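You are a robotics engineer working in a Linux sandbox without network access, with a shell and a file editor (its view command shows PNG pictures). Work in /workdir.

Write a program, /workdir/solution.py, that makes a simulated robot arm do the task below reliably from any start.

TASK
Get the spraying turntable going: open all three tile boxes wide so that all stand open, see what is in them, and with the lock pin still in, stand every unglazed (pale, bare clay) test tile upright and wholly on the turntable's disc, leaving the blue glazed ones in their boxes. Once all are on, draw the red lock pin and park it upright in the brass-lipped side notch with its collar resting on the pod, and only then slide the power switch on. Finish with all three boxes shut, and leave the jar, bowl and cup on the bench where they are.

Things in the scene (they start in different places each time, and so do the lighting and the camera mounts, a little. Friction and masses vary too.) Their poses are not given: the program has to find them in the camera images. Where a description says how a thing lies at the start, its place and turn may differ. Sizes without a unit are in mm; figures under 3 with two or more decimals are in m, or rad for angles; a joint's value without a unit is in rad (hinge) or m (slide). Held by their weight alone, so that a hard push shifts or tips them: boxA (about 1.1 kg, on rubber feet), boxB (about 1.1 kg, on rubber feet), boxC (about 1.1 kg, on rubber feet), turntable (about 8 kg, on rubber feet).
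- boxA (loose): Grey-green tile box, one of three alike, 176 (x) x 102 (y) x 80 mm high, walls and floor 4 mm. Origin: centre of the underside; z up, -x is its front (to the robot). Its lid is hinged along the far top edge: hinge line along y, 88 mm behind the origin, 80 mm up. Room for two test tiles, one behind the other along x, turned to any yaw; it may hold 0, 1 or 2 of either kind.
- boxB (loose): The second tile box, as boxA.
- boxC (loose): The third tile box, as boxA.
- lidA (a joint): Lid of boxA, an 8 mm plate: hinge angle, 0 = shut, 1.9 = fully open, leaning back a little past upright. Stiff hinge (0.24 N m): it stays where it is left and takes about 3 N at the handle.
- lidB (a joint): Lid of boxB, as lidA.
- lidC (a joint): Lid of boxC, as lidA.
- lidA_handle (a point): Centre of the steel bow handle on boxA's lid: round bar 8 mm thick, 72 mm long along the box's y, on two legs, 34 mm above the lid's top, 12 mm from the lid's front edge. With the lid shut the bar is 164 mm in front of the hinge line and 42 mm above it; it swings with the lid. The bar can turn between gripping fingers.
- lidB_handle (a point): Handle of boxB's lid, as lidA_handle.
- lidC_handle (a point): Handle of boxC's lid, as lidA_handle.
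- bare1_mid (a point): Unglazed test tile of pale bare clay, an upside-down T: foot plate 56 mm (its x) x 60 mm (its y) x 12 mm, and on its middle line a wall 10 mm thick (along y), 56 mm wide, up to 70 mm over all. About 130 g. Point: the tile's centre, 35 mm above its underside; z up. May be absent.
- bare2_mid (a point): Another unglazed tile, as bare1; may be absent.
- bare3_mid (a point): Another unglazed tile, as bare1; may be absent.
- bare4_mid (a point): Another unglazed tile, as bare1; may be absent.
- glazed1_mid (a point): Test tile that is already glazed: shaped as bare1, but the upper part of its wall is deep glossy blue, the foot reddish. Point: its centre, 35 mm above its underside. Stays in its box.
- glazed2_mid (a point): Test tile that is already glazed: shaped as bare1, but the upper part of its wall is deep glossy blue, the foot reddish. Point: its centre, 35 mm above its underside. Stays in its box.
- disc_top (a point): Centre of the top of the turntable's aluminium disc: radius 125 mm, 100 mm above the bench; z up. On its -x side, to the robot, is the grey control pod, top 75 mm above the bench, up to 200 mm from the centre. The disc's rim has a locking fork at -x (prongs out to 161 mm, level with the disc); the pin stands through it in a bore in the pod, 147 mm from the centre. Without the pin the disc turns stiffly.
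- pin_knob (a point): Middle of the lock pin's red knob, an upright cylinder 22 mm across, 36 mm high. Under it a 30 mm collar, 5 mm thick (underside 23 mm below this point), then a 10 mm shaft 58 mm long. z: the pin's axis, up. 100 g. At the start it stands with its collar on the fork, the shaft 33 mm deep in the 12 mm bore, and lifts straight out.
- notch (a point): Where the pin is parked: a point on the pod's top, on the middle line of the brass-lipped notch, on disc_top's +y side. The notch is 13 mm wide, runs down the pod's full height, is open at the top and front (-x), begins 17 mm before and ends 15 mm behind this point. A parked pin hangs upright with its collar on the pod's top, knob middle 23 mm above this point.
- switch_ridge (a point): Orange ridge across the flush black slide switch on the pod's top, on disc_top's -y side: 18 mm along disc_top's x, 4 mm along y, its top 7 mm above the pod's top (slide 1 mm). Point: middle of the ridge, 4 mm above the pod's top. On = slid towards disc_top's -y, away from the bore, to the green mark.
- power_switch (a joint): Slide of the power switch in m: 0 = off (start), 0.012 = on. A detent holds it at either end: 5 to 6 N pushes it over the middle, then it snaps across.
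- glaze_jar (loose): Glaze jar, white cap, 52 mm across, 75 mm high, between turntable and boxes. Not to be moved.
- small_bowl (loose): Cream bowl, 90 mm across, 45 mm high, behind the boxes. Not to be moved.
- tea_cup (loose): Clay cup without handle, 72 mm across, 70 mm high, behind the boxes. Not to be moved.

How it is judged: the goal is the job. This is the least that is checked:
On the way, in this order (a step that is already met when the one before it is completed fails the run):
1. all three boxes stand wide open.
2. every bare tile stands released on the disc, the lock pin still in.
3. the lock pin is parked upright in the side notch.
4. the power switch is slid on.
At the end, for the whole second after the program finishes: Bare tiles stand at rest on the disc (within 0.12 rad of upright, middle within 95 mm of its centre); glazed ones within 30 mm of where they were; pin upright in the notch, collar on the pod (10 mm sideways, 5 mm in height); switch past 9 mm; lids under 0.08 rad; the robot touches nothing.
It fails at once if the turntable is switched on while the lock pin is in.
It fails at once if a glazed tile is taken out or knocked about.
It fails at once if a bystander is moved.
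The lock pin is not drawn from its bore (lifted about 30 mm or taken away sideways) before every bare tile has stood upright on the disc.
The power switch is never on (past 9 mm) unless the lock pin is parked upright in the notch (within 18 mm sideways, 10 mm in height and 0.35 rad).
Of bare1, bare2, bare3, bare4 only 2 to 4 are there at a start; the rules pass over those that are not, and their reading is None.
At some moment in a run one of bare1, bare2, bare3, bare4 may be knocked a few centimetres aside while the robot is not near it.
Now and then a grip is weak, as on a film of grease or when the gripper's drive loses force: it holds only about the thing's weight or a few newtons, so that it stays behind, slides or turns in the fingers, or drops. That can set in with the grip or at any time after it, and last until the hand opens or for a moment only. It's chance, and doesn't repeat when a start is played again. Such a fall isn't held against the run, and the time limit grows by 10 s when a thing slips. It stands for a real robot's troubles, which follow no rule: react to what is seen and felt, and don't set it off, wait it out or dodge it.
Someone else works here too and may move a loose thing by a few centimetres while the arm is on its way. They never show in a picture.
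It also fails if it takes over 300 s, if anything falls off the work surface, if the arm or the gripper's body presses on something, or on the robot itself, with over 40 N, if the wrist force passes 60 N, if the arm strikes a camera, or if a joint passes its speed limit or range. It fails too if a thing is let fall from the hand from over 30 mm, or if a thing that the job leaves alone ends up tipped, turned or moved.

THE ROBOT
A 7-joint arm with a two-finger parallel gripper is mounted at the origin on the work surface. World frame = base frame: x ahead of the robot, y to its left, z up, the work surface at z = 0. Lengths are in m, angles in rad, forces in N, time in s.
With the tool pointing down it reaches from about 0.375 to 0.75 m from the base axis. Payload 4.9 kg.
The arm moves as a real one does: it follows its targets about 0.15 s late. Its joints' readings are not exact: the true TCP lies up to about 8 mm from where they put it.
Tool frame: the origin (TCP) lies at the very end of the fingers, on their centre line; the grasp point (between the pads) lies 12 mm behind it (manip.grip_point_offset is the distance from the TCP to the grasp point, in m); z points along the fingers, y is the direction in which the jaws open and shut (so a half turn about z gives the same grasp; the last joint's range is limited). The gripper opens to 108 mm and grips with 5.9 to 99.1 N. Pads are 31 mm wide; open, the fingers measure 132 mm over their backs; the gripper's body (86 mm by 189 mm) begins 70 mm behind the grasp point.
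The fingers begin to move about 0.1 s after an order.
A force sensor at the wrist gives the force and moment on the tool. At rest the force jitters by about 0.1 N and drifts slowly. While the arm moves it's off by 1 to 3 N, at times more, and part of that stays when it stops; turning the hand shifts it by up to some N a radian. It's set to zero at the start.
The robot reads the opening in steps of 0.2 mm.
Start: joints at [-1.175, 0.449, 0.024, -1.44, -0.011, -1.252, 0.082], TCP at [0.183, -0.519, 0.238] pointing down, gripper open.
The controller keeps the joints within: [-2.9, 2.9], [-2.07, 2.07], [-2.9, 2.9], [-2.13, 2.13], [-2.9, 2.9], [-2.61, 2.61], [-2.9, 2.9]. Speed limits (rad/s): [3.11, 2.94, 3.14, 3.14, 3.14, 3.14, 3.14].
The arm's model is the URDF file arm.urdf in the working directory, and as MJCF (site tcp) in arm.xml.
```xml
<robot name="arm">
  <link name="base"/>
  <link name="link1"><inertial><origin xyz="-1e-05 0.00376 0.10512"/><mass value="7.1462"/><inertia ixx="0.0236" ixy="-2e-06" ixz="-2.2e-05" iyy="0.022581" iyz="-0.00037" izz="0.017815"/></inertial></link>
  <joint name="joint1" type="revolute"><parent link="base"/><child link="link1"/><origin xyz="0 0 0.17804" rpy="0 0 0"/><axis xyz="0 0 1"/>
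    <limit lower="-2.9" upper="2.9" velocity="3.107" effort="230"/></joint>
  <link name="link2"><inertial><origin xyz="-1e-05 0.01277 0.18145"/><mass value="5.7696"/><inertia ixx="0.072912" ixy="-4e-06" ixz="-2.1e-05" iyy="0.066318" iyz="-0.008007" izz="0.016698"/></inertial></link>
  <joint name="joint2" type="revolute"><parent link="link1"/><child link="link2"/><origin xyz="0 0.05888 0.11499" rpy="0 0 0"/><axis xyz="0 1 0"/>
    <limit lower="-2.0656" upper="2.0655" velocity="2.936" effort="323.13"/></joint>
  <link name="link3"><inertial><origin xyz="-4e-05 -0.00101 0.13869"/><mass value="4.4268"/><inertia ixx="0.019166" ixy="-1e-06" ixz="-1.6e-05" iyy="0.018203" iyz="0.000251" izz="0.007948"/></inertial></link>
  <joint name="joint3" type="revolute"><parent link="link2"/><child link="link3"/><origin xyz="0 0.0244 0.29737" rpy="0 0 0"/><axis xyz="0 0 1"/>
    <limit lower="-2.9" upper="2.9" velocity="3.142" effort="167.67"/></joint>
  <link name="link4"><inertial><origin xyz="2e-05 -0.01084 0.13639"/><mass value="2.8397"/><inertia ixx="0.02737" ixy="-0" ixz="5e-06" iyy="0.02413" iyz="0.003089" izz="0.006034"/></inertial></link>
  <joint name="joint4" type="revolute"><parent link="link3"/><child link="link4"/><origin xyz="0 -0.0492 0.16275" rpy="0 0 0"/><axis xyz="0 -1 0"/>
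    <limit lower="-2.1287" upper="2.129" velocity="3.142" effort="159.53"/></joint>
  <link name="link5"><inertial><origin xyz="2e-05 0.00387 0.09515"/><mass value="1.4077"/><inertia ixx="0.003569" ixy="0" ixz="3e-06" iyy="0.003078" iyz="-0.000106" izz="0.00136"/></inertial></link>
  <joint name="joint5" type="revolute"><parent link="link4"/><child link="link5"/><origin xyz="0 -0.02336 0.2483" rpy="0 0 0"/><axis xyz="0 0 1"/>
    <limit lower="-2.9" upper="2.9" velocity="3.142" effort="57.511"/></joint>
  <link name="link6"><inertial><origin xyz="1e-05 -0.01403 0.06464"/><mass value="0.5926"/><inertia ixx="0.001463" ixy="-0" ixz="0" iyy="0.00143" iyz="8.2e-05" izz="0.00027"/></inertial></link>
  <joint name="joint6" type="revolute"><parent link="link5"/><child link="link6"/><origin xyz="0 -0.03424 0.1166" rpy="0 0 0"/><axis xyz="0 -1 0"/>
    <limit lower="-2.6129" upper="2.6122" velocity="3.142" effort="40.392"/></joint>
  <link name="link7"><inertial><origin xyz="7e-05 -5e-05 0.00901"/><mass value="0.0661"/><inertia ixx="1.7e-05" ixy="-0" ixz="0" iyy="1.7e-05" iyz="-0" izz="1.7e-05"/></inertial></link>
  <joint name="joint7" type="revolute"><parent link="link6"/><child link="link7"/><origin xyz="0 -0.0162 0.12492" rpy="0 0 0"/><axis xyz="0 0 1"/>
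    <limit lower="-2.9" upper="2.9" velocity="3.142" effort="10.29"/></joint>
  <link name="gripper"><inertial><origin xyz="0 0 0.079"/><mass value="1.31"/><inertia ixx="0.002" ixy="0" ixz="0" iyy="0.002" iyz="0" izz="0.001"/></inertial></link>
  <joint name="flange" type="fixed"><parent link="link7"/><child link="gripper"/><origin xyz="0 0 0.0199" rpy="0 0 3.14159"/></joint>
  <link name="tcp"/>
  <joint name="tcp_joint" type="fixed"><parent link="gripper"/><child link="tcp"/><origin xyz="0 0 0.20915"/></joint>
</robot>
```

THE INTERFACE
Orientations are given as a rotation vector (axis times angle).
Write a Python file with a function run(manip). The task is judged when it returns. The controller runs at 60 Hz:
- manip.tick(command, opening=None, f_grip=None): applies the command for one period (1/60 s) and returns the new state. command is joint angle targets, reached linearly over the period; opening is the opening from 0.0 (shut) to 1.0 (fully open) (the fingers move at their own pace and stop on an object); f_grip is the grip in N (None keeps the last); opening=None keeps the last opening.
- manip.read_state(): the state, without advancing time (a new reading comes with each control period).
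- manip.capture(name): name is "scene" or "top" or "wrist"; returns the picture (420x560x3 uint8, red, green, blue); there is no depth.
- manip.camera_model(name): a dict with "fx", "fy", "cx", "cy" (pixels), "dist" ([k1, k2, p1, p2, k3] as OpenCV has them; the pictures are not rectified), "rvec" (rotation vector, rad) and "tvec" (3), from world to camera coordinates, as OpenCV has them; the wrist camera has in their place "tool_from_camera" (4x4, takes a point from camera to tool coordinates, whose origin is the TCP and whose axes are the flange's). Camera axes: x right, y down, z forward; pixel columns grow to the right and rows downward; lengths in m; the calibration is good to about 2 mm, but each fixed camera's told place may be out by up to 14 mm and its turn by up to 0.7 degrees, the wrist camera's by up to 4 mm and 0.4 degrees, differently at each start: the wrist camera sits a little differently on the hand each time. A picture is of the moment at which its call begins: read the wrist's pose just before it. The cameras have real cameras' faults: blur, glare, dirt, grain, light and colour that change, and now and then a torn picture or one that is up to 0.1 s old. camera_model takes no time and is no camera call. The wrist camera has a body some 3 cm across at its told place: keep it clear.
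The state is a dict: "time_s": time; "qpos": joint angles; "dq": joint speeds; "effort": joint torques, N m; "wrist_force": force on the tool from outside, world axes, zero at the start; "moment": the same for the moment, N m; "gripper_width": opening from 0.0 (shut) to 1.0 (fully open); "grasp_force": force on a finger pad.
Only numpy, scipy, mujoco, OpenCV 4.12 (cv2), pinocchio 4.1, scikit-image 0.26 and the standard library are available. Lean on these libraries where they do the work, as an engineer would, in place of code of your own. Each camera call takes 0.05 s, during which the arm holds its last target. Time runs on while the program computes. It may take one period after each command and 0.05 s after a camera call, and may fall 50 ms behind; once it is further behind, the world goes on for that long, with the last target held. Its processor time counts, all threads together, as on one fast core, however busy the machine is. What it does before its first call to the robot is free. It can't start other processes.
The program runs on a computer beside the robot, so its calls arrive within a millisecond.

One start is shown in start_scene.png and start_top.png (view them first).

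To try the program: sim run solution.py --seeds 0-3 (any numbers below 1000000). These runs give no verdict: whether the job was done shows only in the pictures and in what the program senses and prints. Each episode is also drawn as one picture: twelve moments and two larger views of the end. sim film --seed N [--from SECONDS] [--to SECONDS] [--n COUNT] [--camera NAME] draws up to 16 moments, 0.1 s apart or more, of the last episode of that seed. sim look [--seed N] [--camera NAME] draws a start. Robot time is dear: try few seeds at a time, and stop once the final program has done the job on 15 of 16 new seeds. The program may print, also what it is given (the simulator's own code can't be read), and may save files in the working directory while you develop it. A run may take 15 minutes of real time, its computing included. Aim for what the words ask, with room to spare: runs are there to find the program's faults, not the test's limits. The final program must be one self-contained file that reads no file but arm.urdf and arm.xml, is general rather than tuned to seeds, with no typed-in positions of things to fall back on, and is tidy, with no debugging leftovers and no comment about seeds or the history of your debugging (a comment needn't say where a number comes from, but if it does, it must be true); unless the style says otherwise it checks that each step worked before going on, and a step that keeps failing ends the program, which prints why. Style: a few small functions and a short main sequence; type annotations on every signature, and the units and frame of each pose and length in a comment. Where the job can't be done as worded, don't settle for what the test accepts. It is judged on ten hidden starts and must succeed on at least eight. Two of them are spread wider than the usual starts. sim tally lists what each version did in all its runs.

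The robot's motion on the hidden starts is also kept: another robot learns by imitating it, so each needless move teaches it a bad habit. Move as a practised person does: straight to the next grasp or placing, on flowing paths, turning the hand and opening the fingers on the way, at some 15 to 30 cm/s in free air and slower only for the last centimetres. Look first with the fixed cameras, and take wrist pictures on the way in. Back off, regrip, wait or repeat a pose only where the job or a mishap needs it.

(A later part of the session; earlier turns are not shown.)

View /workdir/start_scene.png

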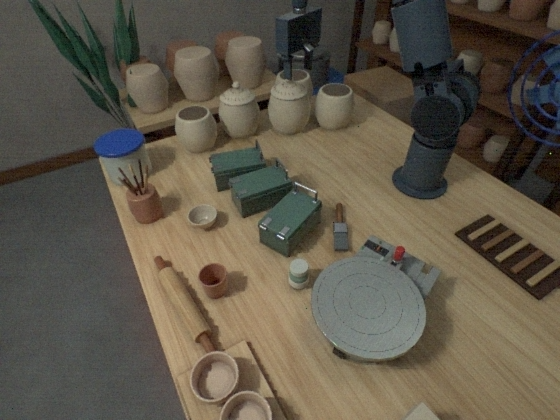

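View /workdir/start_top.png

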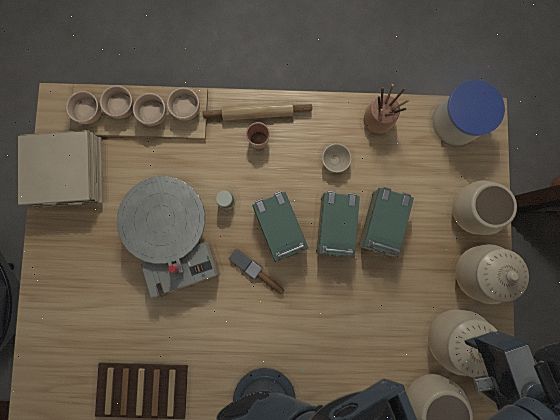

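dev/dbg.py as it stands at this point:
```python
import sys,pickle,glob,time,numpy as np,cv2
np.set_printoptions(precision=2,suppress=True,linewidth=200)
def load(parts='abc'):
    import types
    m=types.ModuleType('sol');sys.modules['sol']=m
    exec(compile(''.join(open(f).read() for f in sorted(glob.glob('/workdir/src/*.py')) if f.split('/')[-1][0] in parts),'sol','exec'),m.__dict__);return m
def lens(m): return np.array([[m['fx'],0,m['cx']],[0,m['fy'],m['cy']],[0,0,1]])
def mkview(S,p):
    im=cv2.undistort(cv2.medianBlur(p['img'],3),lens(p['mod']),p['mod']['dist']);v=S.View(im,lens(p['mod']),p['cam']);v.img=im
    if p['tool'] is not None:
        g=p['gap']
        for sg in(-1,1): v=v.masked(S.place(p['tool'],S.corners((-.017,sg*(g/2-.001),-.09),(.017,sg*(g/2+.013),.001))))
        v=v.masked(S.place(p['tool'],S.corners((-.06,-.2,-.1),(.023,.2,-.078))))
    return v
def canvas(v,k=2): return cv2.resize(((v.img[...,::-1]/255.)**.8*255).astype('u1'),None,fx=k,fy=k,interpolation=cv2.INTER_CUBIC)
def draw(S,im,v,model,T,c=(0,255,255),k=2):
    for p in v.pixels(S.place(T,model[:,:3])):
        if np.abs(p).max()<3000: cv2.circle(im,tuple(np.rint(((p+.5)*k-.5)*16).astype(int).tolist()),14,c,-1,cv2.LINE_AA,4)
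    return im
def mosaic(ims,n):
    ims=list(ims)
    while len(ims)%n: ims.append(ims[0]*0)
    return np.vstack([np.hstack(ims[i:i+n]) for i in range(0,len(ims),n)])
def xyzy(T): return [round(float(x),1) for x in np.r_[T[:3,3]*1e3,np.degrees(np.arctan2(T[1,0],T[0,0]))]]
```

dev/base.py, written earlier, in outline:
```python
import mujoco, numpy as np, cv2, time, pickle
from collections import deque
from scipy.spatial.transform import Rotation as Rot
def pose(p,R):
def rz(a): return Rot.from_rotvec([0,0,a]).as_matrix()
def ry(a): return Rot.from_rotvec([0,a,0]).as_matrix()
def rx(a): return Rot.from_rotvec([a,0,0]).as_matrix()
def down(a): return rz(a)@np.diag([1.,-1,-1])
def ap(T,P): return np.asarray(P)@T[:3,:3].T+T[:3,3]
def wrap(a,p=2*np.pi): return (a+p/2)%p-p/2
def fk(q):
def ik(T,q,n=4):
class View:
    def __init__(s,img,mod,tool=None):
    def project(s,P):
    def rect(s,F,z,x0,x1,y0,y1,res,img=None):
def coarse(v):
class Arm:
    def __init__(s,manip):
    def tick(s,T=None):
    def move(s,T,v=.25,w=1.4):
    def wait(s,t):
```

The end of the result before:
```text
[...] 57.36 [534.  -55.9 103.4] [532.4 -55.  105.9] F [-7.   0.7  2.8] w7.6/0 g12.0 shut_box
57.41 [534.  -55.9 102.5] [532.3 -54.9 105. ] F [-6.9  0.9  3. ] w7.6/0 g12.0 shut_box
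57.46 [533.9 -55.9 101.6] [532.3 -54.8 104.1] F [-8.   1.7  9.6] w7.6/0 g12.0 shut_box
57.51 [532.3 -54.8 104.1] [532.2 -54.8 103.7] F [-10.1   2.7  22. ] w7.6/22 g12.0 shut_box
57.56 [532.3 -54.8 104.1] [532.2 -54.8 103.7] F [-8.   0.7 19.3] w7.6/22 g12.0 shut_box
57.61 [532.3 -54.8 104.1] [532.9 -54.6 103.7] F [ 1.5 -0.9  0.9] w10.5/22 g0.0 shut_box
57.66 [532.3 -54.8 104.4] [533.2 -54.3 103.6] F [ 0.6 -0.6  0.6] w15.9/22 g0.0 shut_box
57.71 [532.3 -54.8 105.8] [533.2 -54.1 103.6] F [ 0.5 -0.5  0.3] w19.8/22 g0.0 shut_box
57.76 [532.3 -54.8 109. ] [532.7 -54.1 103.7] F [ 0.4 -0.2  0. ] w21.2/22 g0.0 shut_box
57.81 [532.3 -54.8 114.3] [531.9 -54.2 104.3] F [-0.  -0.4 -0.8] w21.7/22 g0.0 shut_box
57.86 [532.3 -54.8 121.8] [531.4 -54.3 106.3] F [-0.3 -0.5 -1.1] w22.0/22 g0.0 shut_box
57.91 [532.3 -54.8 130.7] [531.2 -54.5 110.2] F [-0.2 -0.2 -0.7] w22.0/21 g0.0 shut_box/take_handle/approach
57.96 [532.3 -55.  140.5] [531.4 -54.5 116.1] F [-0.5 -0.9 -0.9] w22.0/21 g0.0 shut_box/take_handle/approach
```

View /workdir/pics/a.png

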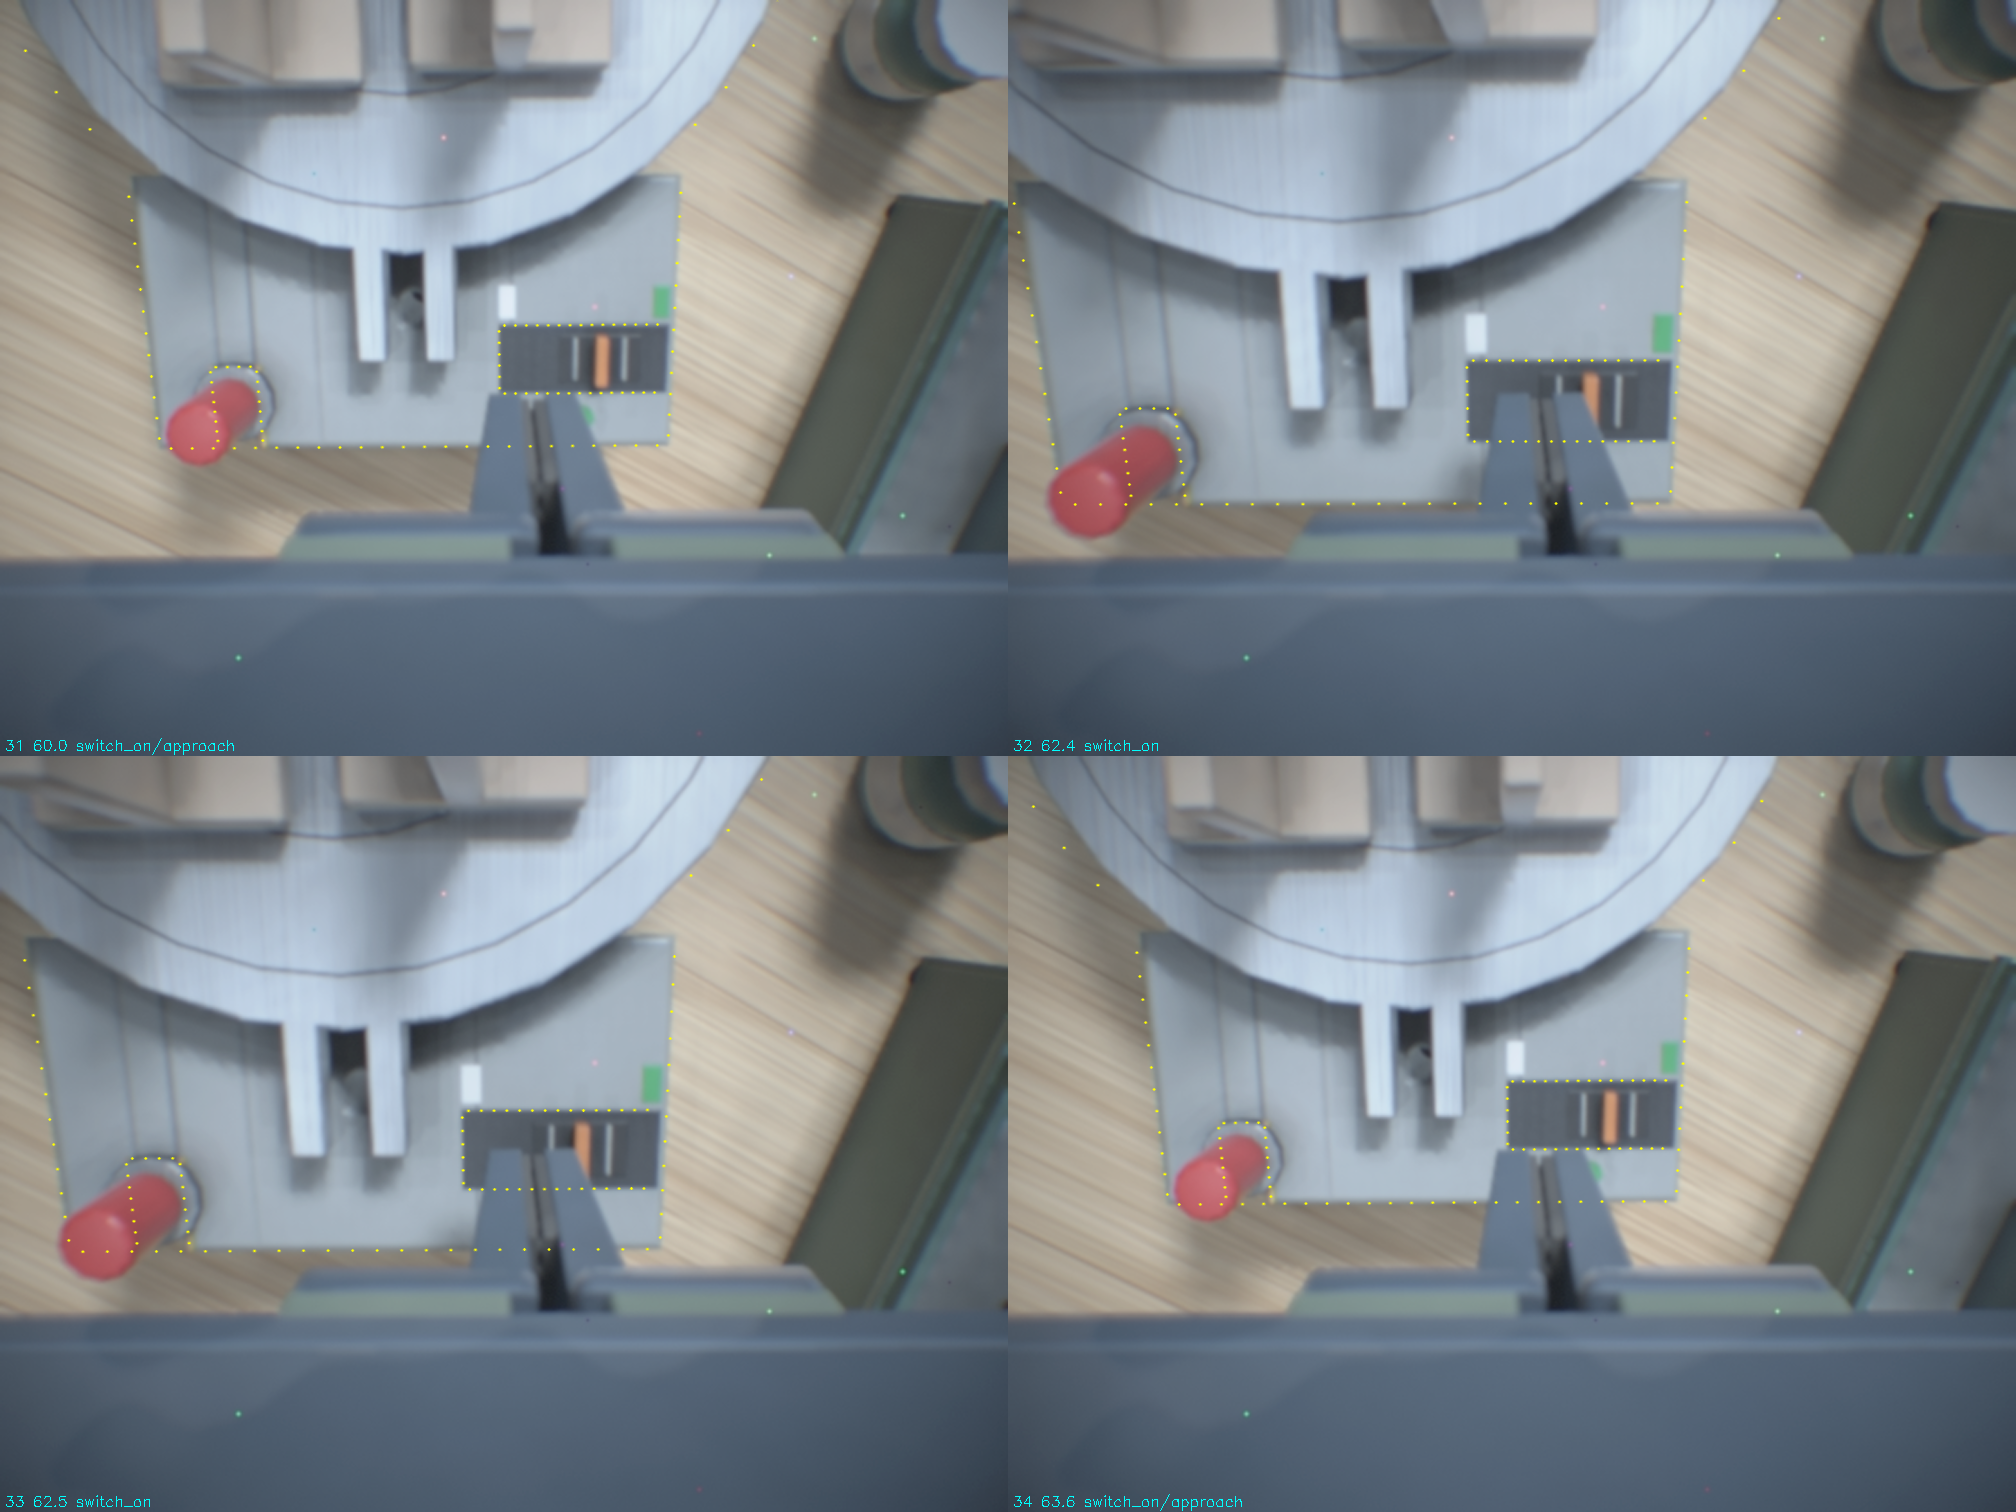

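```bash
cd /workdir && grep -v KEY dev/last.log | cut -c1-330; python3 dev/show.py 4 tk 29.3 30.5 3; for s in 4 6 7 8 9 10 11; do echo == $s; python3 dev/show.py $s sum | grep -E 'pick_tile |set_down|park_pin ' | tr '\n' ';' | sed 's/  */ /g; s/F[ 0-9.]*dq[0-9.]*//g'; echo; done
```

```text
seed 4: ran (62.58 s, 0.23 s of it while the program computed)
  peaks (forces smoothed over 0.04 s; joint_speed as a share of its limit): {'wrist_N': 23.63, 'joint_speed': 0.45}
  printed:
    30.4 s, loading a tile: it slipped out of the fingers
    Done: 1 tiles are on the disc.
seed 5: ran (53.9 s, 0.25 s of it while the program computed)
  peaks (forces smoothed over 0.04 s; joint_speed as a share of its limit): {'wrist_N': 20.16, 'joint_speed': 0.64}
  printed:
    46.0 s, switching on: the wrist camera gives no steady fix
    47.9 s, switching on: the wrist camera gives no steady fix
    49.9 s, switching on: the wrist camera gives no steady fix
    51.8 s, switching on: the wrist camera gives no steady fix
    Stopped, because a step keeps failing. switching on: the wrist camera gives no steady fix
seed 6: ran (81.75 s, 0.33 s of it while the program computed)
  peaks (forces smoothed over 0.04 s; joint_speed as a share of its limit): {'wrist_N': 23.89, 'joint_speed': 0.59}; upsets: ['bare1 knocked at 22.0 s']
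  printed:
    Done: 4 tiles are on the disc.
seed 7: ran (71.78 s, 0.28 s of it while the program computed)
  peaks (forces smoothed over 0.04 s; joint_speed as a share of its limit): {'wrist_N': 22.29, 'joint_speed': 0.5}; upsets: ['bare2 knocked at 33.3 s']
  printed:
    58.9 s, switching on: the switch is not on
    62.5 s, switching on: the switch is not on
    66.0 s, switching on: the switch is not on
    69.6 s, switching on: the switch is not on
    Stopped, because a step keeps failing. switching on: the switch is not on
seed 8: ran (72.49 s, 0.41 s of it while the program computed)
  peaks (forces smoothed over 0.04 s; joint_speed as a share of its limit): {'wrist_N': 20.94, 'joint_speed': 0.5}; upsets: ['bare4 knocked at 17.2 s']
  printed:
    59.5 s, switching on: the switch is not on
    63.1 s, switching on: the switch is not on
    66.7 s, switching on: the switch is not on
    70.3 s, switching on: the switch is not on
    Stopped, because a step keeps failing. switching on: the switch is not on
seed 9: ran (63.99 s, 0.28 s of it while the program computed)
  peaks (forces smoothed over 0.04 s; joint_speed as a share of its limit): {'wrist_N': 24.57, 'joint_speed': 0.5}; upsets: ['bare3 knocked at 43.5 s']
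  printed:
    Done: 2 tiles are on the disc.
seed 10: ran (72.29 s, 0.14 s of it while the program computed)
  peaks (forces smoothed over 0.04 s; joint_speed as a share of its limit): {'wrist_N': 23.76, 'joint_speed': 0.51}; upsets: ['bare2 knocked at 17.9 s']
  printed:
    Done: 3 tiles are on the disc.
seed 11: ran (74.52 s, 0.27 s of it while the program computed)
  peaks (forces smoothed over 0.04 s; joint_speed as a share of its limit): {'wrist_N': 21.81, 'joint_speed': 0.42}; upsets: ['bare3 knocked at 25.6 s']
  printed:
    61.6 s, switching on: the switch is not on
    65.2 s, switching on: the switch is not on
    68.8 s, switching on: the switch is not on
    72.4 s, switching on: the switch is not on
    Stopped, because a step keeps failing. switching on: the switch is not on
seed 4 drawn, picture: /workdir/pics/film_47_4.png
seed 5 drawn, picture: /workdir/pics/film_47_5.png
seed 6 drawn, picture: /workdir/pics/film_47_6.png
seed 7 drawn, picture: /workdir/pics/film_47_7.png
seed 8 drawn, picture: /workdir/pics/film_47_8.png
seed 9 drawn, picture: /workdir/pics/film_47_9.png
seed 10 drawn, picture: /workdir/pics/film_47_10.png
seed 11 drawn, picture: /workdir/pics/film_47_11.png
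8 run
29.30 [ 483.3 -303.4   46.4] [ 483.4 -303.4   56.9] F [ 0.4 -1.3  0.6] w32.0/32 g0.0 pick_tile
29.35 [ 483.3 -303.4   43.9] [ 483.3 -303.3   53. ] F [-0.  -0.6 -0.1] w32.0/32 g0.0 pick_tile
29.40 [ 483.3 -303.4   42.2] [ 483.2 -303.3   49.4] F [ 0.7 -0.2 -0.1] w32.0/32 g0.0 pick_tile
29.45 [ 483.3 -303.4   41.4] [ 483.1 -303.2   46.3] F [ 0.7  0.2 -0.1] w32.0/32 g0.0 pick_tile
29.50 [ 483.3 -303.4   41.1] [ 483.  -303.2   44. ] F [ 0.5 -0.3 -0.8] w32.0/0 g0.0 pick_tile
29.55 [ 483.3 -303.4   41.1] [ 483.  -303.2   42.4] F [ 0.5 -0.4 -0.5] w32.0/0 g0.0 pick_tile
29.60 [ 483.3 -303.4   41.1] [ 483.1 -303.2   41.7] F [ 0.3 -0.1 -0.4] w29.0/0 g0.0 pick_tile
29.70 [ 483.3 -303.4   41.1] [ 483.3 -303.4   41.4] F [ 0.5 -0.2 -0.1] w17.6/0 g0.0 pick_tile
29.75 [ 483.3 -303.4   41.1] [ 483.4 -303.4   41.3] F [ 0.4 -0.4 -0.2] w11.2/0 g0.0 pick_tile
29.80 [ 483.3 -303.4   41.1] [ 483.4 -303.5   41.3] F [ 0.4 -0.3  0.8] w10.0/0 g9.0 pick_tile
29.85 [ 483.3 -303.4   41.2] [ 483.4 -303.5   41.3] F [ 0.2 -0.2  1.5] w10.0/0 g9.0 pick_tile
29.90 [ 483.3 -303.4   41.6] [ 483.4 -303.5   41.3] F [ 0.2 -0.4  2.4] w10.0/0 g9.0 pick_tile
29.95 [ 483.3 -303.4   42.9] [ 483.4 -303.5   41.3] F [-0.  -0.3  2.6] w10.0/0 g9.0 pick_tile
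30.00 [ 483.3 -303.4   45.3] [ 483.4 -303.5   41.3] F [ 0.5 -0.6 -0.3] w10.0/0 g5.9 pick_tile
30.05 [ 483.3 -303.4   49.1] [ 483.2 -303.3   41.6] F [ 0.9 -0.7 -1. ] w10.0/0 g5.5 pick_tile
30.10 [ 483.3 -303.4   54.8] [ 482.5 -302.9   42.9] F [ 0.1 -0.3 -1.2] w10.0/0 g5.5 pick_tile
30.15 [ 483.3 -303.4   62. ] [ 482.  -302.7   45.6] F [-0.  -0.3 -1.6] w10.0/0 g5.5 pick_tile
30.20 [ 483.3 -303.4   70.5] [ 482.1 -302.7   50. ] F [ 0.4  0.3 -2. ] w10.0/0 g5.5 pick_tile
30.25 [ 483.3 -303.4   79.9] [ 482.3 -302.7   56.2] F [ 0.5  0.6 -1.8] w10.0/0 g5.5 pick_tile
30.30 [ 483.3 -303.4   89.8] [ 482.6 -302.9   63.8] F [ 0.4  0.8 -1.3] w10.0/0 g5.5 pick_tile
30.35 [ 483.3 -303.4   99.8] [ 483.  -303.    72.6] F [ 0.5  1.3 -1.6] w10.0/0 g5.4 pick_tile
30.40 [ 483.3 -303.4  109.7] [ 483.2 -303.2   82.1] F [ 0.6  0.2 -1.1] w4.1/0 g0.0 set_down
30.45 [ 483.3 -303.3  119.4] [ 483.4 -303.4   91.9] F [ 1.4 -0.2 -0.5] w1.5/20 g0.0 
30.50 [ 483.3 -303.1  127.9] [ 483.5 -303.5  101.9] F [ 0.7  0.4 -0.2] w0.5/20 g0.0 
== 4
 20.53- 21.70 pick_tile ; 21.72- 25.67 set_down ; 29.22- 30.38 pick_tile ; 30.40- 30.40 set_down ; 34.02- 38.12 park_pin ;
== 6
 20.66- 21.82 pick_tile ; 21.84- 25.39 set_down ; 28.56- 29.73 pick_tile ; 29.74- 33.74 set_down ; 36.84- 38.01 pick_tile ; 38.02- 42.21 set_down ; 45.79- 46.96 pick_tile ; 46.98- 51.17 set_down ; 53.23- 57.34 park_pin ;
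== 7
 20.23- 21.40 pick_tile ; 21.42- 24.92 set_down ; 27.43- 28.67 pick_tile ; 28.68- 32.10 set_down ; 35.13- 36.30 pick_tile ; 36.32- 40.57 set_down ; 44.18- 45.35 pick_tile ; 45.37- 49.75 set_down ; 51.42- 55.52 park_pin ;
== 8
 20.19- 21.36 pick_tile ; 21.38- 24.96 set_down ; 27.73- 28.88 pick_tile ; 28.89- 32.46 set_down ; 36.01- 37.17 pick_tile ; 37.19- 41.38 set_down ; 45.02- 46.19 pick_tile ; 46.21- 50.48 set_down ; 52.06- 56.16 park_pin ;
== 9
 19.79- 20.96 pick_tile ; 20.98- 24.51 set_down ; 28.11- 29.27 pick_tile ; 29.29- 33.74 set_down ; 35.42- 39.54 park_pin ;
== 10
 20.36- 21.52 pick_tile ; 21.54- 24.99 set_down ; 27.76- 28.93 pick_tile ; 28.94- 32.52 set_down ; 36.06- 37.38 pick_tile ; 37.39- 41.92 set_down ; 43.79- 47.91 park_pin ;
== 11
 20.35- 21.52 pick_tile ; 21.53- 25.52 set_down ; 28.85- 30.02 pick_tile ; 30.03- 34.18 set_down ; 37.68- 38.85 pick_tile ; 38.87- 43.32 set_down ; 46.88- 48.05 pick_tile ; 48.07- 52.48 set_down ; 54.12- 58.22 park_pin ;
```

```bash
cd /workdir && for s in 6 7 11; do echo == $s; python3 dev/show.py $s ev | grep -E 'find_tiles|plan_spot' | cut -c1-150; done; cat > dev/t20.py <<'E'
from dbg import *
ims=[]
for s in 6,7,8,9,10,11:
    L=pickle.load(open(f'/workdir/data/r{s}.pkl','rb'));p=[p for p in L['pics'] if p['name']=='top'][-1]
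    ims.append(cv2.resize(p['img'][110:340,60:470,::-1],None,fx=1.6,fy=1.6,interpolation=cv2.INTER_CUBIC))
cv2.imwrite('/workdir/pics/a.png',mosaic(ims,3))
E
cd dev && python3 t20.py
```

View /workdir/pics/a.png

```text
== 6
 16.84 find_tiles -> (-46.5 1.4 0.0 57.4)b (39.5 2.0 -0.0 24.8)G [10 ms]
 16.84 find_tiles -> (-43.6 -0.5 -0.0 21.5)b (41.6 -2.8 -0.0 167.1)b [8 ms]
 18.16 find_tiles -> (-43.3 -2.9 -0.0 151.0)b (40.6 -0.7 -0.0 150.5)G [4 ms]
 19.89 find_tiles -> (-0.3 2.0 -0.0 149.8)b [12 ms]
 21.82 plan_spot -> (35.0 35.0 100.0 180.0) [3 ms]
 24.99 find_tiles -> (-45.3 2.8 0.0 55.3)b (39.4 1.7 -0.0 23.3)G [12 ms]
 24.99 find_tiles -> (-44.8 12.1 0.0 13.0)b (42.2 -2.3 -0.0 167.1)b [8 ms]
 24.99 find_tiles -> (40.2 -0.1 -0.0 150.6)G [8 ms]
 27.79 find_tiles -> (0.2 -0.7 -0.0 13.8)b [8 ms]
 28.98 find_tiles -> (33.9 39.8 -0.0 -1.6)b [28 ms]
 29.73 plan_spot -> (-35.0 35.0 100.0 0.0) [4 ms]
 33.34 find_tiles -> (39.5 1.1 -0.0 23.6)G (-46.6 0.6 0.0 57.4)b [8 ms]
 33.34 find_tiles -> (43.9 -2.8 -0.0 167.9)b [9 ms]
 33.34 find_tiles -> (40.2 0.0 -0.0 151.2)G [8 ms]
 36.08 find_tiles -> (-3.9 1.2 -0.0 168.9)b [12 ms]
 37.26 find_tiles -> (-37.5 41.6 -0.0 0.1)b (33.3 39.4 -0.0 -2.0)b [24 ms]
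 38.01 plan_spot -> (35.0 -35.0 100.0 180.0) [6 ms]
 41.81 find_tiles -> (-44.6 1.6 0.0 56.0)b (40.7 1.6 -0.0 23.4)G [8 ms]
 41.81 find_tiles ->  [4 ms]
 41.81 find_tiles -> (40.6 -0.2 -0.0 151.3)G [8 ms]
 45.02 find_tiles -> (2.5 0.9 0.0 58.2)b [4 ms]
 46.21 find_tiles -> (-37.2 41.5 -0.0 -1.2)b (31.1 -34.7 -0.0 -0.2)b (33.6 39.0 -0.0 -0.8)b [20 ms]
 46.96 plan_spot -> (-35.0 -35.0 100.0 90.0) [2 ms]
 50.77 find_tiles -> (40.0 1.6 -0.0 24.4)G [8 ms]
 50.77 find_tiles ->  [4 ms]
 50.77 find_tiles -> (40.9 -0.7 -0.0 150.9)G [4 ms]
== 7
 16.45 find_tiles -> (42.9 2.3 -0.0 28.9)b (-43.7 3.1 0.0 2.4)G [16 ms]
 16.45 find_tiles -> (-41.5 2.4 -0.0 22.8)G (42.8 1.6 0.0 -4.3)b [12 ms]
 17.75 find_tiles -> (-43.4 1.7 -0.0 154.8)b (41.3 -2.6 0.0 139.0)b [8 ms]
 19.47 find_tiles -> (0.9 0.4 -0.0 155.4)b [8 ms]
 21.40 plan_spot -> (35.0 35.0 100.0 180.0) [2 ms]
 24.52 find_tiles -> (42.6 0.3 -0.0 25.0)b (-43.4 3.0 0.0 1.2)G [8 ms]
 24.52 find_tiles -> (-41.7 2.4 -0.0 22.2)G (42.6 1.3 0.0 -4.0)b [4 ms]
 24.52 find_tiles -> (42.9 -4.3 0.0 137.1)b [8 ms]
 26.68 find_tiles -> (-2.4 1.9 0.0 138.7)b [12 ms]
 27.85 find_tiles -> (31.1 36.6 -0.0 -0.0)b [20 ms]
 28.67 plan_spot -> (-35.0 35.0 100.0 180.0) [4 ms]
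 31.70 find_tiles -> (42.9 0.8 -0.0 26.4)b (-43.7 3.0 0.0 1.9)G [8 ms]
 31.70 find_tiles -> (-41.7 2.4 -0.0 22.0)G (42.8 1.4 0.0 -4.0)b [8 ms]
 31.70 find_tiles ->  [3 ms]
 34.37 find_tiles -> (-7.1 0.5 0.0 -4.4)b [8 ms]
 35.55 find_tiles -> (-44.4 38.4 -0.0 -0.5)b (31.4 36.1 -0.0 0.6)b [24 ms]
 36.30 plan_spot -> (35.0 -35.0 100.0 0.0) [5 ms]
 40.17 find_tiles -> (25.8 -4.2 -0.0 37.9)b (-44.6 3.4 0.0 2.1)G [10 ms]
 40.17 find_tiles -> (-41.7 1.9 -0.0 22.8)G [8 ms]
 40.17 find_tiles ->  [4 ms]
 43.42 find_tiles -> (-1.9 -1.3 -0.0 38.2)b [12 ms]
 44.60 find_tiles -> (-44.3 38.2 -0.0 -0.5)b (29.2 -35.9 -0.0 1.6)b (31.4 36.2 -0.0 0.8)b [36 ms]
 45.35 plan_spot -> (-35.0 -35.0 100.0 0.0) [4 ms]
 49.37 find_tiles -> (-45.3 3.1 0.0 0.6)G [8 ms]
 49.37 find_tiles -> (-41.9 1.9 -0.0 22.4)G [8 ms]
 49.37 find_tiles ->  [4 ms]
== 11
 16.67 find_tiles -> (39.0 1.6 -0.0 3.1)b (-44.6 1.3 -0.0 165.8)b [12 ms]
 16.67 find_tiles -> (40.0 -1.6 -0.0 35.7)b (-45.6 1.0 -0.0 11.8)b [12 ms]
 17.95 find_tiles -> (-43.6 -3.4 -0.0 144.9)G (41.3 -0.8 -0.0 -4.8)G [11 ms]
 19.58 find_tiles -> (2.1 -0.4 -0.0 12.6)b [8 ms]
 21.52 plan_spot -> (35.0 35.0 100.0 0.0) [5 ms]
 25.13 find_tiles -> (38.5 1.7 -0.0 2.8)b (-44.9 1.4 -0.0 165.8)b [12 ms]
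 25.13 find_tiles -> (40.0 -1.6 -0.0 36.1)b [8 ms]
 25.13 find_tiles -> (38.7 -1.2 -0.0 -5.2)G (-44.8 -3.9 0.0 144.5)G [12 ms]
 28.08 find_tiles -> (-3.4 -0.2 -0.0 35.6)b [12 ms]
 29.27 find_tiles ->  [24 ms]
 30.02 plan_spot -> (-35.0 35.0 100.0 0.0) [5 ms]
 33.80 find_tiles -> (-44.6 1.3 -0.0 165.7)b (54.2 16.2 -0.0 -0.8)b [8 ms]
 33.80 find_tiles ->  [4 ms]
 33.80 find_tiles -> (38.8 -1.0 -0.0 -5.9)G (-45.4 -3.4 0.0 144.6)G [8 ms]
 36.92 find_tiles -> (2.6 -0.1 -0.0 165.8)b [4 ms]
 38.10 find_tiles -> (-42.6 34.4 -0.0 -0.8)b (30.5 35.3 -0.0 -0.5)b [26 ms]
 38.85 plan_spot -> (35.0 -35.0 100.0 180.0) [5 ms]
 42.93 find_tiles -> (53.8 16.1 0.0 -1.2)b [8 ms]
 42.93 find_tiles ->  [4 ms]
 42.93 find_tiles -> (38.9 -0.6 -0.0 -5.7)G (-45.3 -3.0 -0.0 144.6)G [8 ms]
 46.12 find_tiles -> (-2.1 -0.2 -0.0 -0.5)b [4 ms]
 47.30 find_tiles -> (30.6 -39.3 -0.0 -0.1)b (-42.4 34.2 -0.0 -1.0)b (31.5 35.0 -0.0 -0.9)b [32 ms]
 48.05 plan_spot -> (-35.0 -35.0 100.0 0.0) [7 ms]
 52.10 find_tiles ->  [0 ms]
 52.10 find_tiles ->  [4 ms]
 52.10 find_tiles -> (38.2 -0.6 -0.0 -5.3)G (-45.4 -3.2 0.0 144.5)G [12 ms]
```

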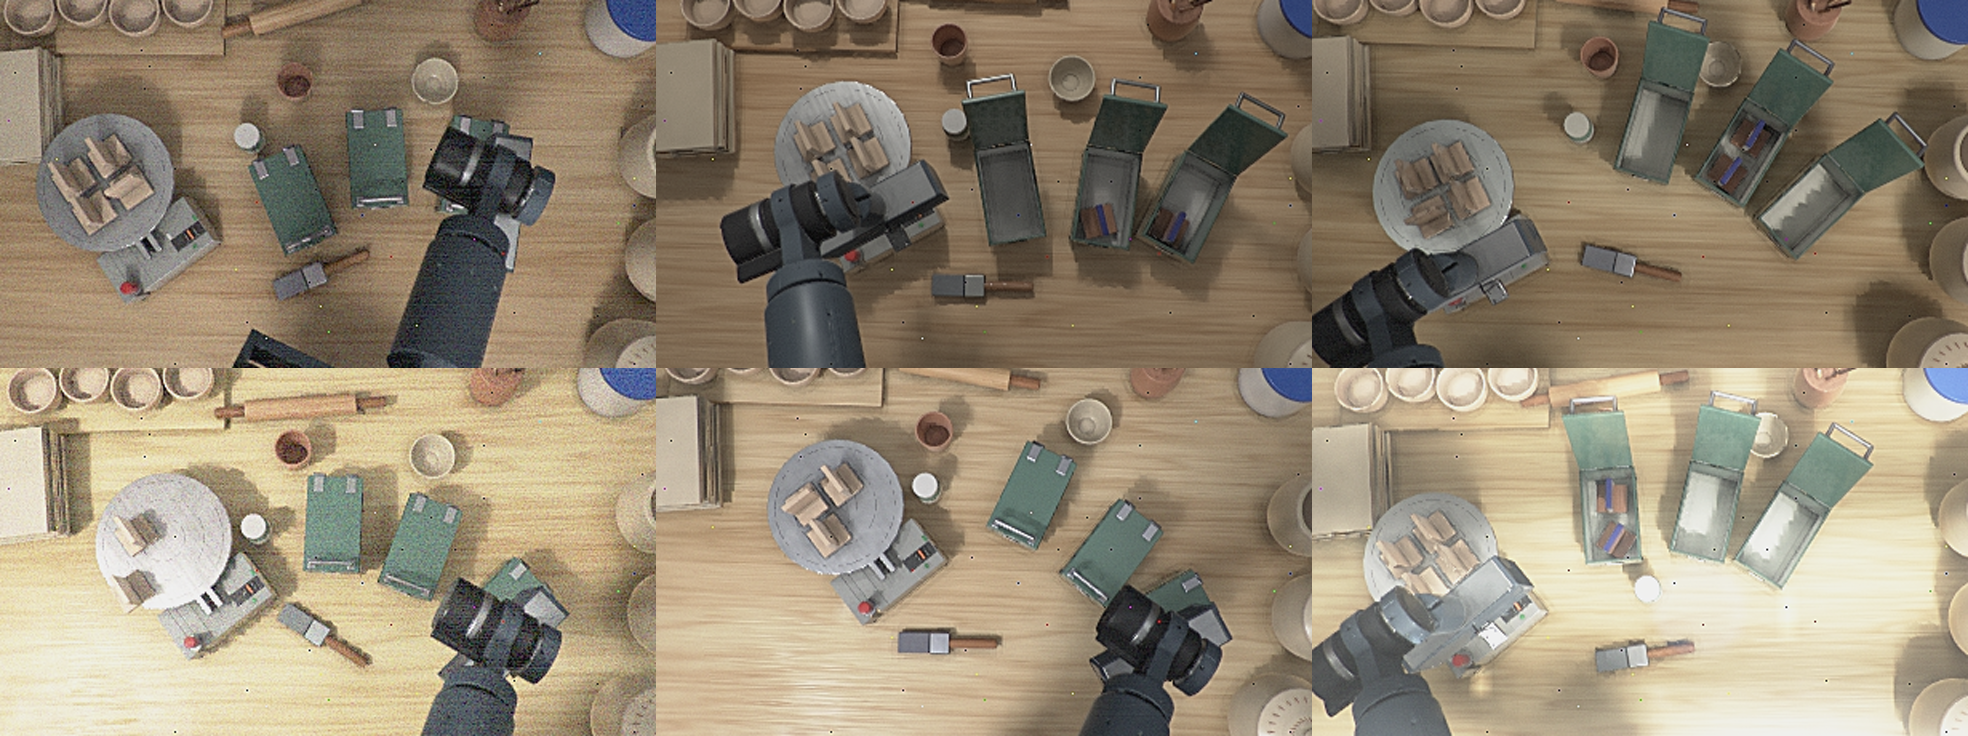

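```bash
cd /workdir && cat dev/t17.py | head -20; cat > dev/t21.py <<'E'
from dbg import *
import base
S=load('abcdef')
def view(p):
    m=p['mod'];im=cv2.undistort(cv2.medianBlur(p['img'],3),lens(m),m['dist'])
    if p['name']=='top': cam=S.inverse(S.pose(m['tvec'],m['rvec']))
    else: cam=base.fk(p['st']['qpos'])@m['tool_from_camera']
    v=S.View(im,lens(m),cam);v.img=im
    if 'matrix' in p: v.matrix=p['matrix'];v.eye=p['eye']
    return v
if __name__=='__main__':
  ims=[]
  for s in 0,1,2,3,4,5,6,7,8,9,10,11:
    L=pickle.load(open(f'/workdir/data/r{s}.pkl','rb'));tops=[p for p in L['pics'] if p['name']=='top']
    sc=S.Scene(view(tops[0]))
    for p in tops[1:]:
        if p['tag'] not in('pick_tile',''): continue
        v=view(p);f=sc.table.fit(v,.004)
        if f is None: print(s,'nofit');continue
        disc=S.place(f,S.circle((0,0,.1),.125,16));w=v.through(np.vstack([disc,disc+(0,0,.07)]))
        r=S.search(w,S.tile_model(),f@S.pose((0,0,.1)),(.105,.105),np.arange(15)*np.pi/15,.0025,5,.055)
        r2=[S.refine(w,S.tile_model(w.eye_in(t)),t,True,(4,3,2))[1] for t,_ in r]
        print(s,'%5.1f'%p['st']['time_s'],p['tag'][:4],np.array([x[1] for x in r]),np.array(r2),[int(np.hypot(*(S.inverse(f)@t)[:2,3])*1e3) for t,_ in r])
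        if s in(9,11):
            u=v.pixels(f[:3,3]+(0,0,.1)).astype(int);ims.append(cv2.resize(p['img'][u[1]-60:u[1]+60,max(u[0]-60,0):max(u[0]-60,0)+120,::-1],None,fx=4,fy=4,interpolation=cv2.INTER_CUBIC))
  cv2.imwrite('/workdir/pics/a.png',mosaic(ims,4))
E
cd dev && python3 t21.py
```

View /workdir/pics/a.png

```text
from dbg import *
import base
S=load('abc')
def view(p):
    im=cv2.undistort(cv2.medianBlur(p['img'],3),lens(p['mod']),p['mod']['dist']);v=S.View(im,np.eye(3),np.eye(4));v.matrix=p['matrix'];v.eye=p['eye']
    if p['name']=='wrist':
        T=base.fk(p['st']['qpos']);g=p['st']['gripper_width']*.108
        for sg in(-1,1): v.hide(S.place(T,S.corners((-.017,sg*(g/2-.001),-.09),(.017,sg*(g/2+.013),.001))))
        v.hide(S.place(T,S.corners((-.06,-.2,-.1),(.023,.2,-.078))))
    return v
if __name__=='__main__':
  M=S.turntable_model();extra=[S.edges([(-.174,S.RIDGE[1]-.002,.082),(-.158,S.RIDGE[1]-.002,.082)],S.WARM,.003),S.edges([(-.158,S.RIDGE[1]+.002,.082),(-.174,S.RIDGE[1]+.002,.082)],S.WARM,.003),
   S.edges([(-.147-.002,.011,.141),(-.151,.0105,.141)],-S.GREEN,.001),S.edges([(-.151,-.0105,.141),(-.149,-.011,.141)],-S.GREEN,.001),S.edges([(-.158,.002,.141),(-.158,-.002,.141)],-S.GREEN,.001)]
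  A=np.vstack([M]+extra);R=[]
  for s in range(12):
    L=pickle.load(open(f'data/r{s}.pkl','rb'))
    ps=[p for p in L['pics'] if p['tag']=='park_pin/approach']
    if not ps: continue
    p=ps[-1];v=view(p);T,q=S.refine(v,M,p['fits'][-1][2]);px,n,st=S.edge_profiles(v,A,T,4);ok=np.isfinite(st).all(1)&(np.nan_to_num(st).max(1)>.3);off=np.nan_to_num(st).argmax(1)/2-4
    d=np.linalg.norm(S.place(T,A[:,:3])-v.eye,axis=1)/431.7*1e3;R.append(np.where(ok,off*d,np.nan))
0  20.0 pick [0.24 0.22 0.22 0.21 0.21] [0.18 0.19 0.21 0.32 0.18] [83, 98, 104, 114, 89]
0  47.0  [0.62 0.3  0.28 0.25 0.24] [0.78 0.38 0.28 0.23 0.24] [53, 92, 83, 95, 123]
1  20.6 pick [0.21 0.21 0.18 0.13 0.13] [0.25 0.18 0.39 0.19 0.11] [103, 106, 143, 90, 145]
1  30.0 pick [0.83 0.22 0.22 0.21 0.17] [0.86 0.25 0.26 0.18 0.36] [49, 103, 19, 106, 145]
1  51.8  [0.79 0.62 0.27 0.23 0.21] [0.92 0.74 0.39 0.24 0.44] [49, 110, 92, 55, 146]
2  20.5 pick [0.25 0.25 0.25 0.23 0.23] [0.23 0.22 0.19 0.17 0.18] [102, 109, 92, 98, 91]
2  28.8 pick [0.65 0.27 0.25 0.24 0.24] [0.79 0.26 0.12 0.25 0.19] [51, 94, 109, 99, 41]
2  49.2  [0.72 0.64 0.32 0.29 0.27] [0.75 0.78 0.35 0.3  0.25] [49, 51, 98, 103, 94]
3  20.6 pick [0.24 0.24 0.22 0.21 0.2 ] [0.18 0.18 0.19 0.22 0.08] [91, 89, 100, 101, 129]
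3  28.1 pick [0.63 0.24 0.23 0.21 0.21] [0.78 0.24 0.18 0.18 0.19] [51, 90, 85, 100, 107]
3  36.4 pick [0.71 0.59 0.25 0.24 0.24] [0.85 0.74 0.29 0.29 0.24] [51, 51, 85, 100, 98]
3  70.0  [0.8  0.56 0.52 0.25 0.22] [0.93 0.68 0.65 0.32 0.21] [51, 63, 55, 102, 100]
4  20.9 pick [0.25 0.24 0.2  0.16 0.16] [0.25 0.18 0.15 0.03 0.33] [103, 86, 85, 114, 139]
4  29.6 pick [0.78 0.25 0.23 0.16 0.15] [0.85 0.25 0.22 0.33 0.17] [42, 106, 89, 141, 87]
4  61.1  [0.77 0.24 0.22 0.16 0.16] [0.83 0.22 0.24 0.03 0.18] [42, 105, 89, 113, 91]
5  21.0 pick [0.23 0.22 0.19 0.14 0.12] [0.24 0.19 0.17 0.47 0.17] [82, 102, 81, 143, 90]
5  31.6 pick [0.42 0.24 0.23 0.18 0.16] [0.49 0.26 0.22 0.15 0.21] [44, 82, 102, 17, 88]
5  52.4  [0.61 0.54 0.34 0.29 0.24] [0.67 0.56 0.4  0.32 0.22] [45, 58, 95, 92, 82]
6  21.1 pick [0.26 0.25 0.21 0.21 0.18] [0.44 0.29 0.03 0.24 0.19] [102, 87, 132, 108, 112]
6  29.0 pick [0.82 0.26 0.24 0.23 0.23] [0.89 0.28 0.32 0.26 0.22] [51, 95, 110, 3, 103]
6  37.3 pick [0.87 0.78 0.29 0.26 0.24] [0.93 0.83 0.44 0.38 0.3 ] [56, 51, 3, 100, 102]
6  46.2 pick [0.83 0.81 0.77 0.31 0.26] [0.93 0.81 0.82 0.38 0.35] [56, 46, 51, 95, 103]
6  80.2  [0.78 0.78 0.77 0.71 0.31] [0.86 0.89 0.85 0.75 0.37] [51, 56, 47, 51, 98]
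7  20.6 pick [0.27 0.24 0.22 0.21 0.2 ] [0.38 0.24 0.19 0.07 0.18] [108, 91, 86, 111, 84]
7  27.9 pick [0.69 0.26 0.24 0.2  0.18] [0.83 0.31 0.24 0.05 0.17] [49, 108, 93, 111, 64]
7  35.5 pick [0.87 0.63 0.25 0.23 0.23] [0.89 0.81 0.33 0.21 0.27] [56, 49, 106, 93, 111]
7  44.6 pick [0.9  0.7  0.69 0.29 0.26] [0.9  0.86 0.81 0.4  0.31] [56, 46, 49, 108, 87]
7  70.2  [0.86 0.67 0.65 0.5  0.28] [0.97 0.81 0.82 0.47 0.31] [53, 47, 46, 56, 98]
8  20.6 pick [0.24 0.24 0.22 0.22 0.2 ] [0.18 0.21 0.17 0.09 0.17] [89, 104, 93, 108, 95]
8  28.1 pick [0.69 0.23 0.22 0.22 0.22] [0.81 0.19 0.18 0.16 0.18] [46, 104, 93, 109, 90]
8  36.4 pick [0.58 0.53 0.24 0.23 0.22] [0.74 0.72 0.3  0.21 0.15] [48, 51, 103, 90, 109]
8  45.4 pick [0.54 0.54 0.52 0.25 0.24] [0.69 0.64 0.68 0.24 0.24] [53, 49, 49, 105, 90]
8  70.9  [0.58 0.54 0.54 0.5  0.28] [0.74 0.71 0.65 0.69 0.27] [49, 51, 49, 49, 99]
9  20.2 pick [0.22 0.22 0.21 0.2  0.17] [0.39 0.19 0.22 0.12 0.47] [112, 90, 101, 109, 143]
9  28.5 pick [0.68 0.25 0.24 0.22 0.22] [0.86 0.21 0.3  0.21 0.22] [46, 91, 103, 34, 103]
9  62.4  [0.74 0.52 0.27 0.25 0.22] [0.92 0.76 0.53 0.25 0.22] [46, 107, 113, 91, 32]
10  20.8 pick [0.25 0.21 0.19 0.18 0.14] [0.23 0.21 0.07 0.18 0.39] [108, 103, 111, 92, 143]
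10  28.2 pick [0.8  0.25 0.2  0.2  0.19] [0.92 0.19 0.22 0.19 0.05] [49, 108, 102, 7, 111]
10  36.5 pick [0.84 0.78 0.24 0.21 0.2 ] [0.93 0.9  0.25 0.2  0.21] [53, 49, 107, 111, 102]
10  70.8  [0.91 0.83 0.82 0.27 0.22] [0.94 0.93 0.88 0.38 0.27] [41, 54, 49, 107, 113]
11  20.8 pick [0.23 0.22 0.21 0.21 0.19] [0.19 0.17 0.19 0.19 0.02] [102, 81, 94, 93, 109]
11  29.3 pick [0.32 0.27 0.23 0.21 0.19] [0.61 0.27 0.33 0.21 0.19] [45, 102, 111, 102, 102]
11  38.1 pick [0.79 0.71 0.25 0.23 0.22] [0.94 0.82 0.28 0.19 0.19] [53, 46, 99, 93, 102]
11  47.3 pick [0.84 0.8  0.76 0.26 0.26] [0.94 0.93 0.83 0.33 0.25] [50, 53, 44, 99, 102]
11  73.0  [0.6  0.6  0.56 0.44 0.27] [0.78 0.72 0.64 0.51 0.34] [53, 51, 49, 51, 77]
```

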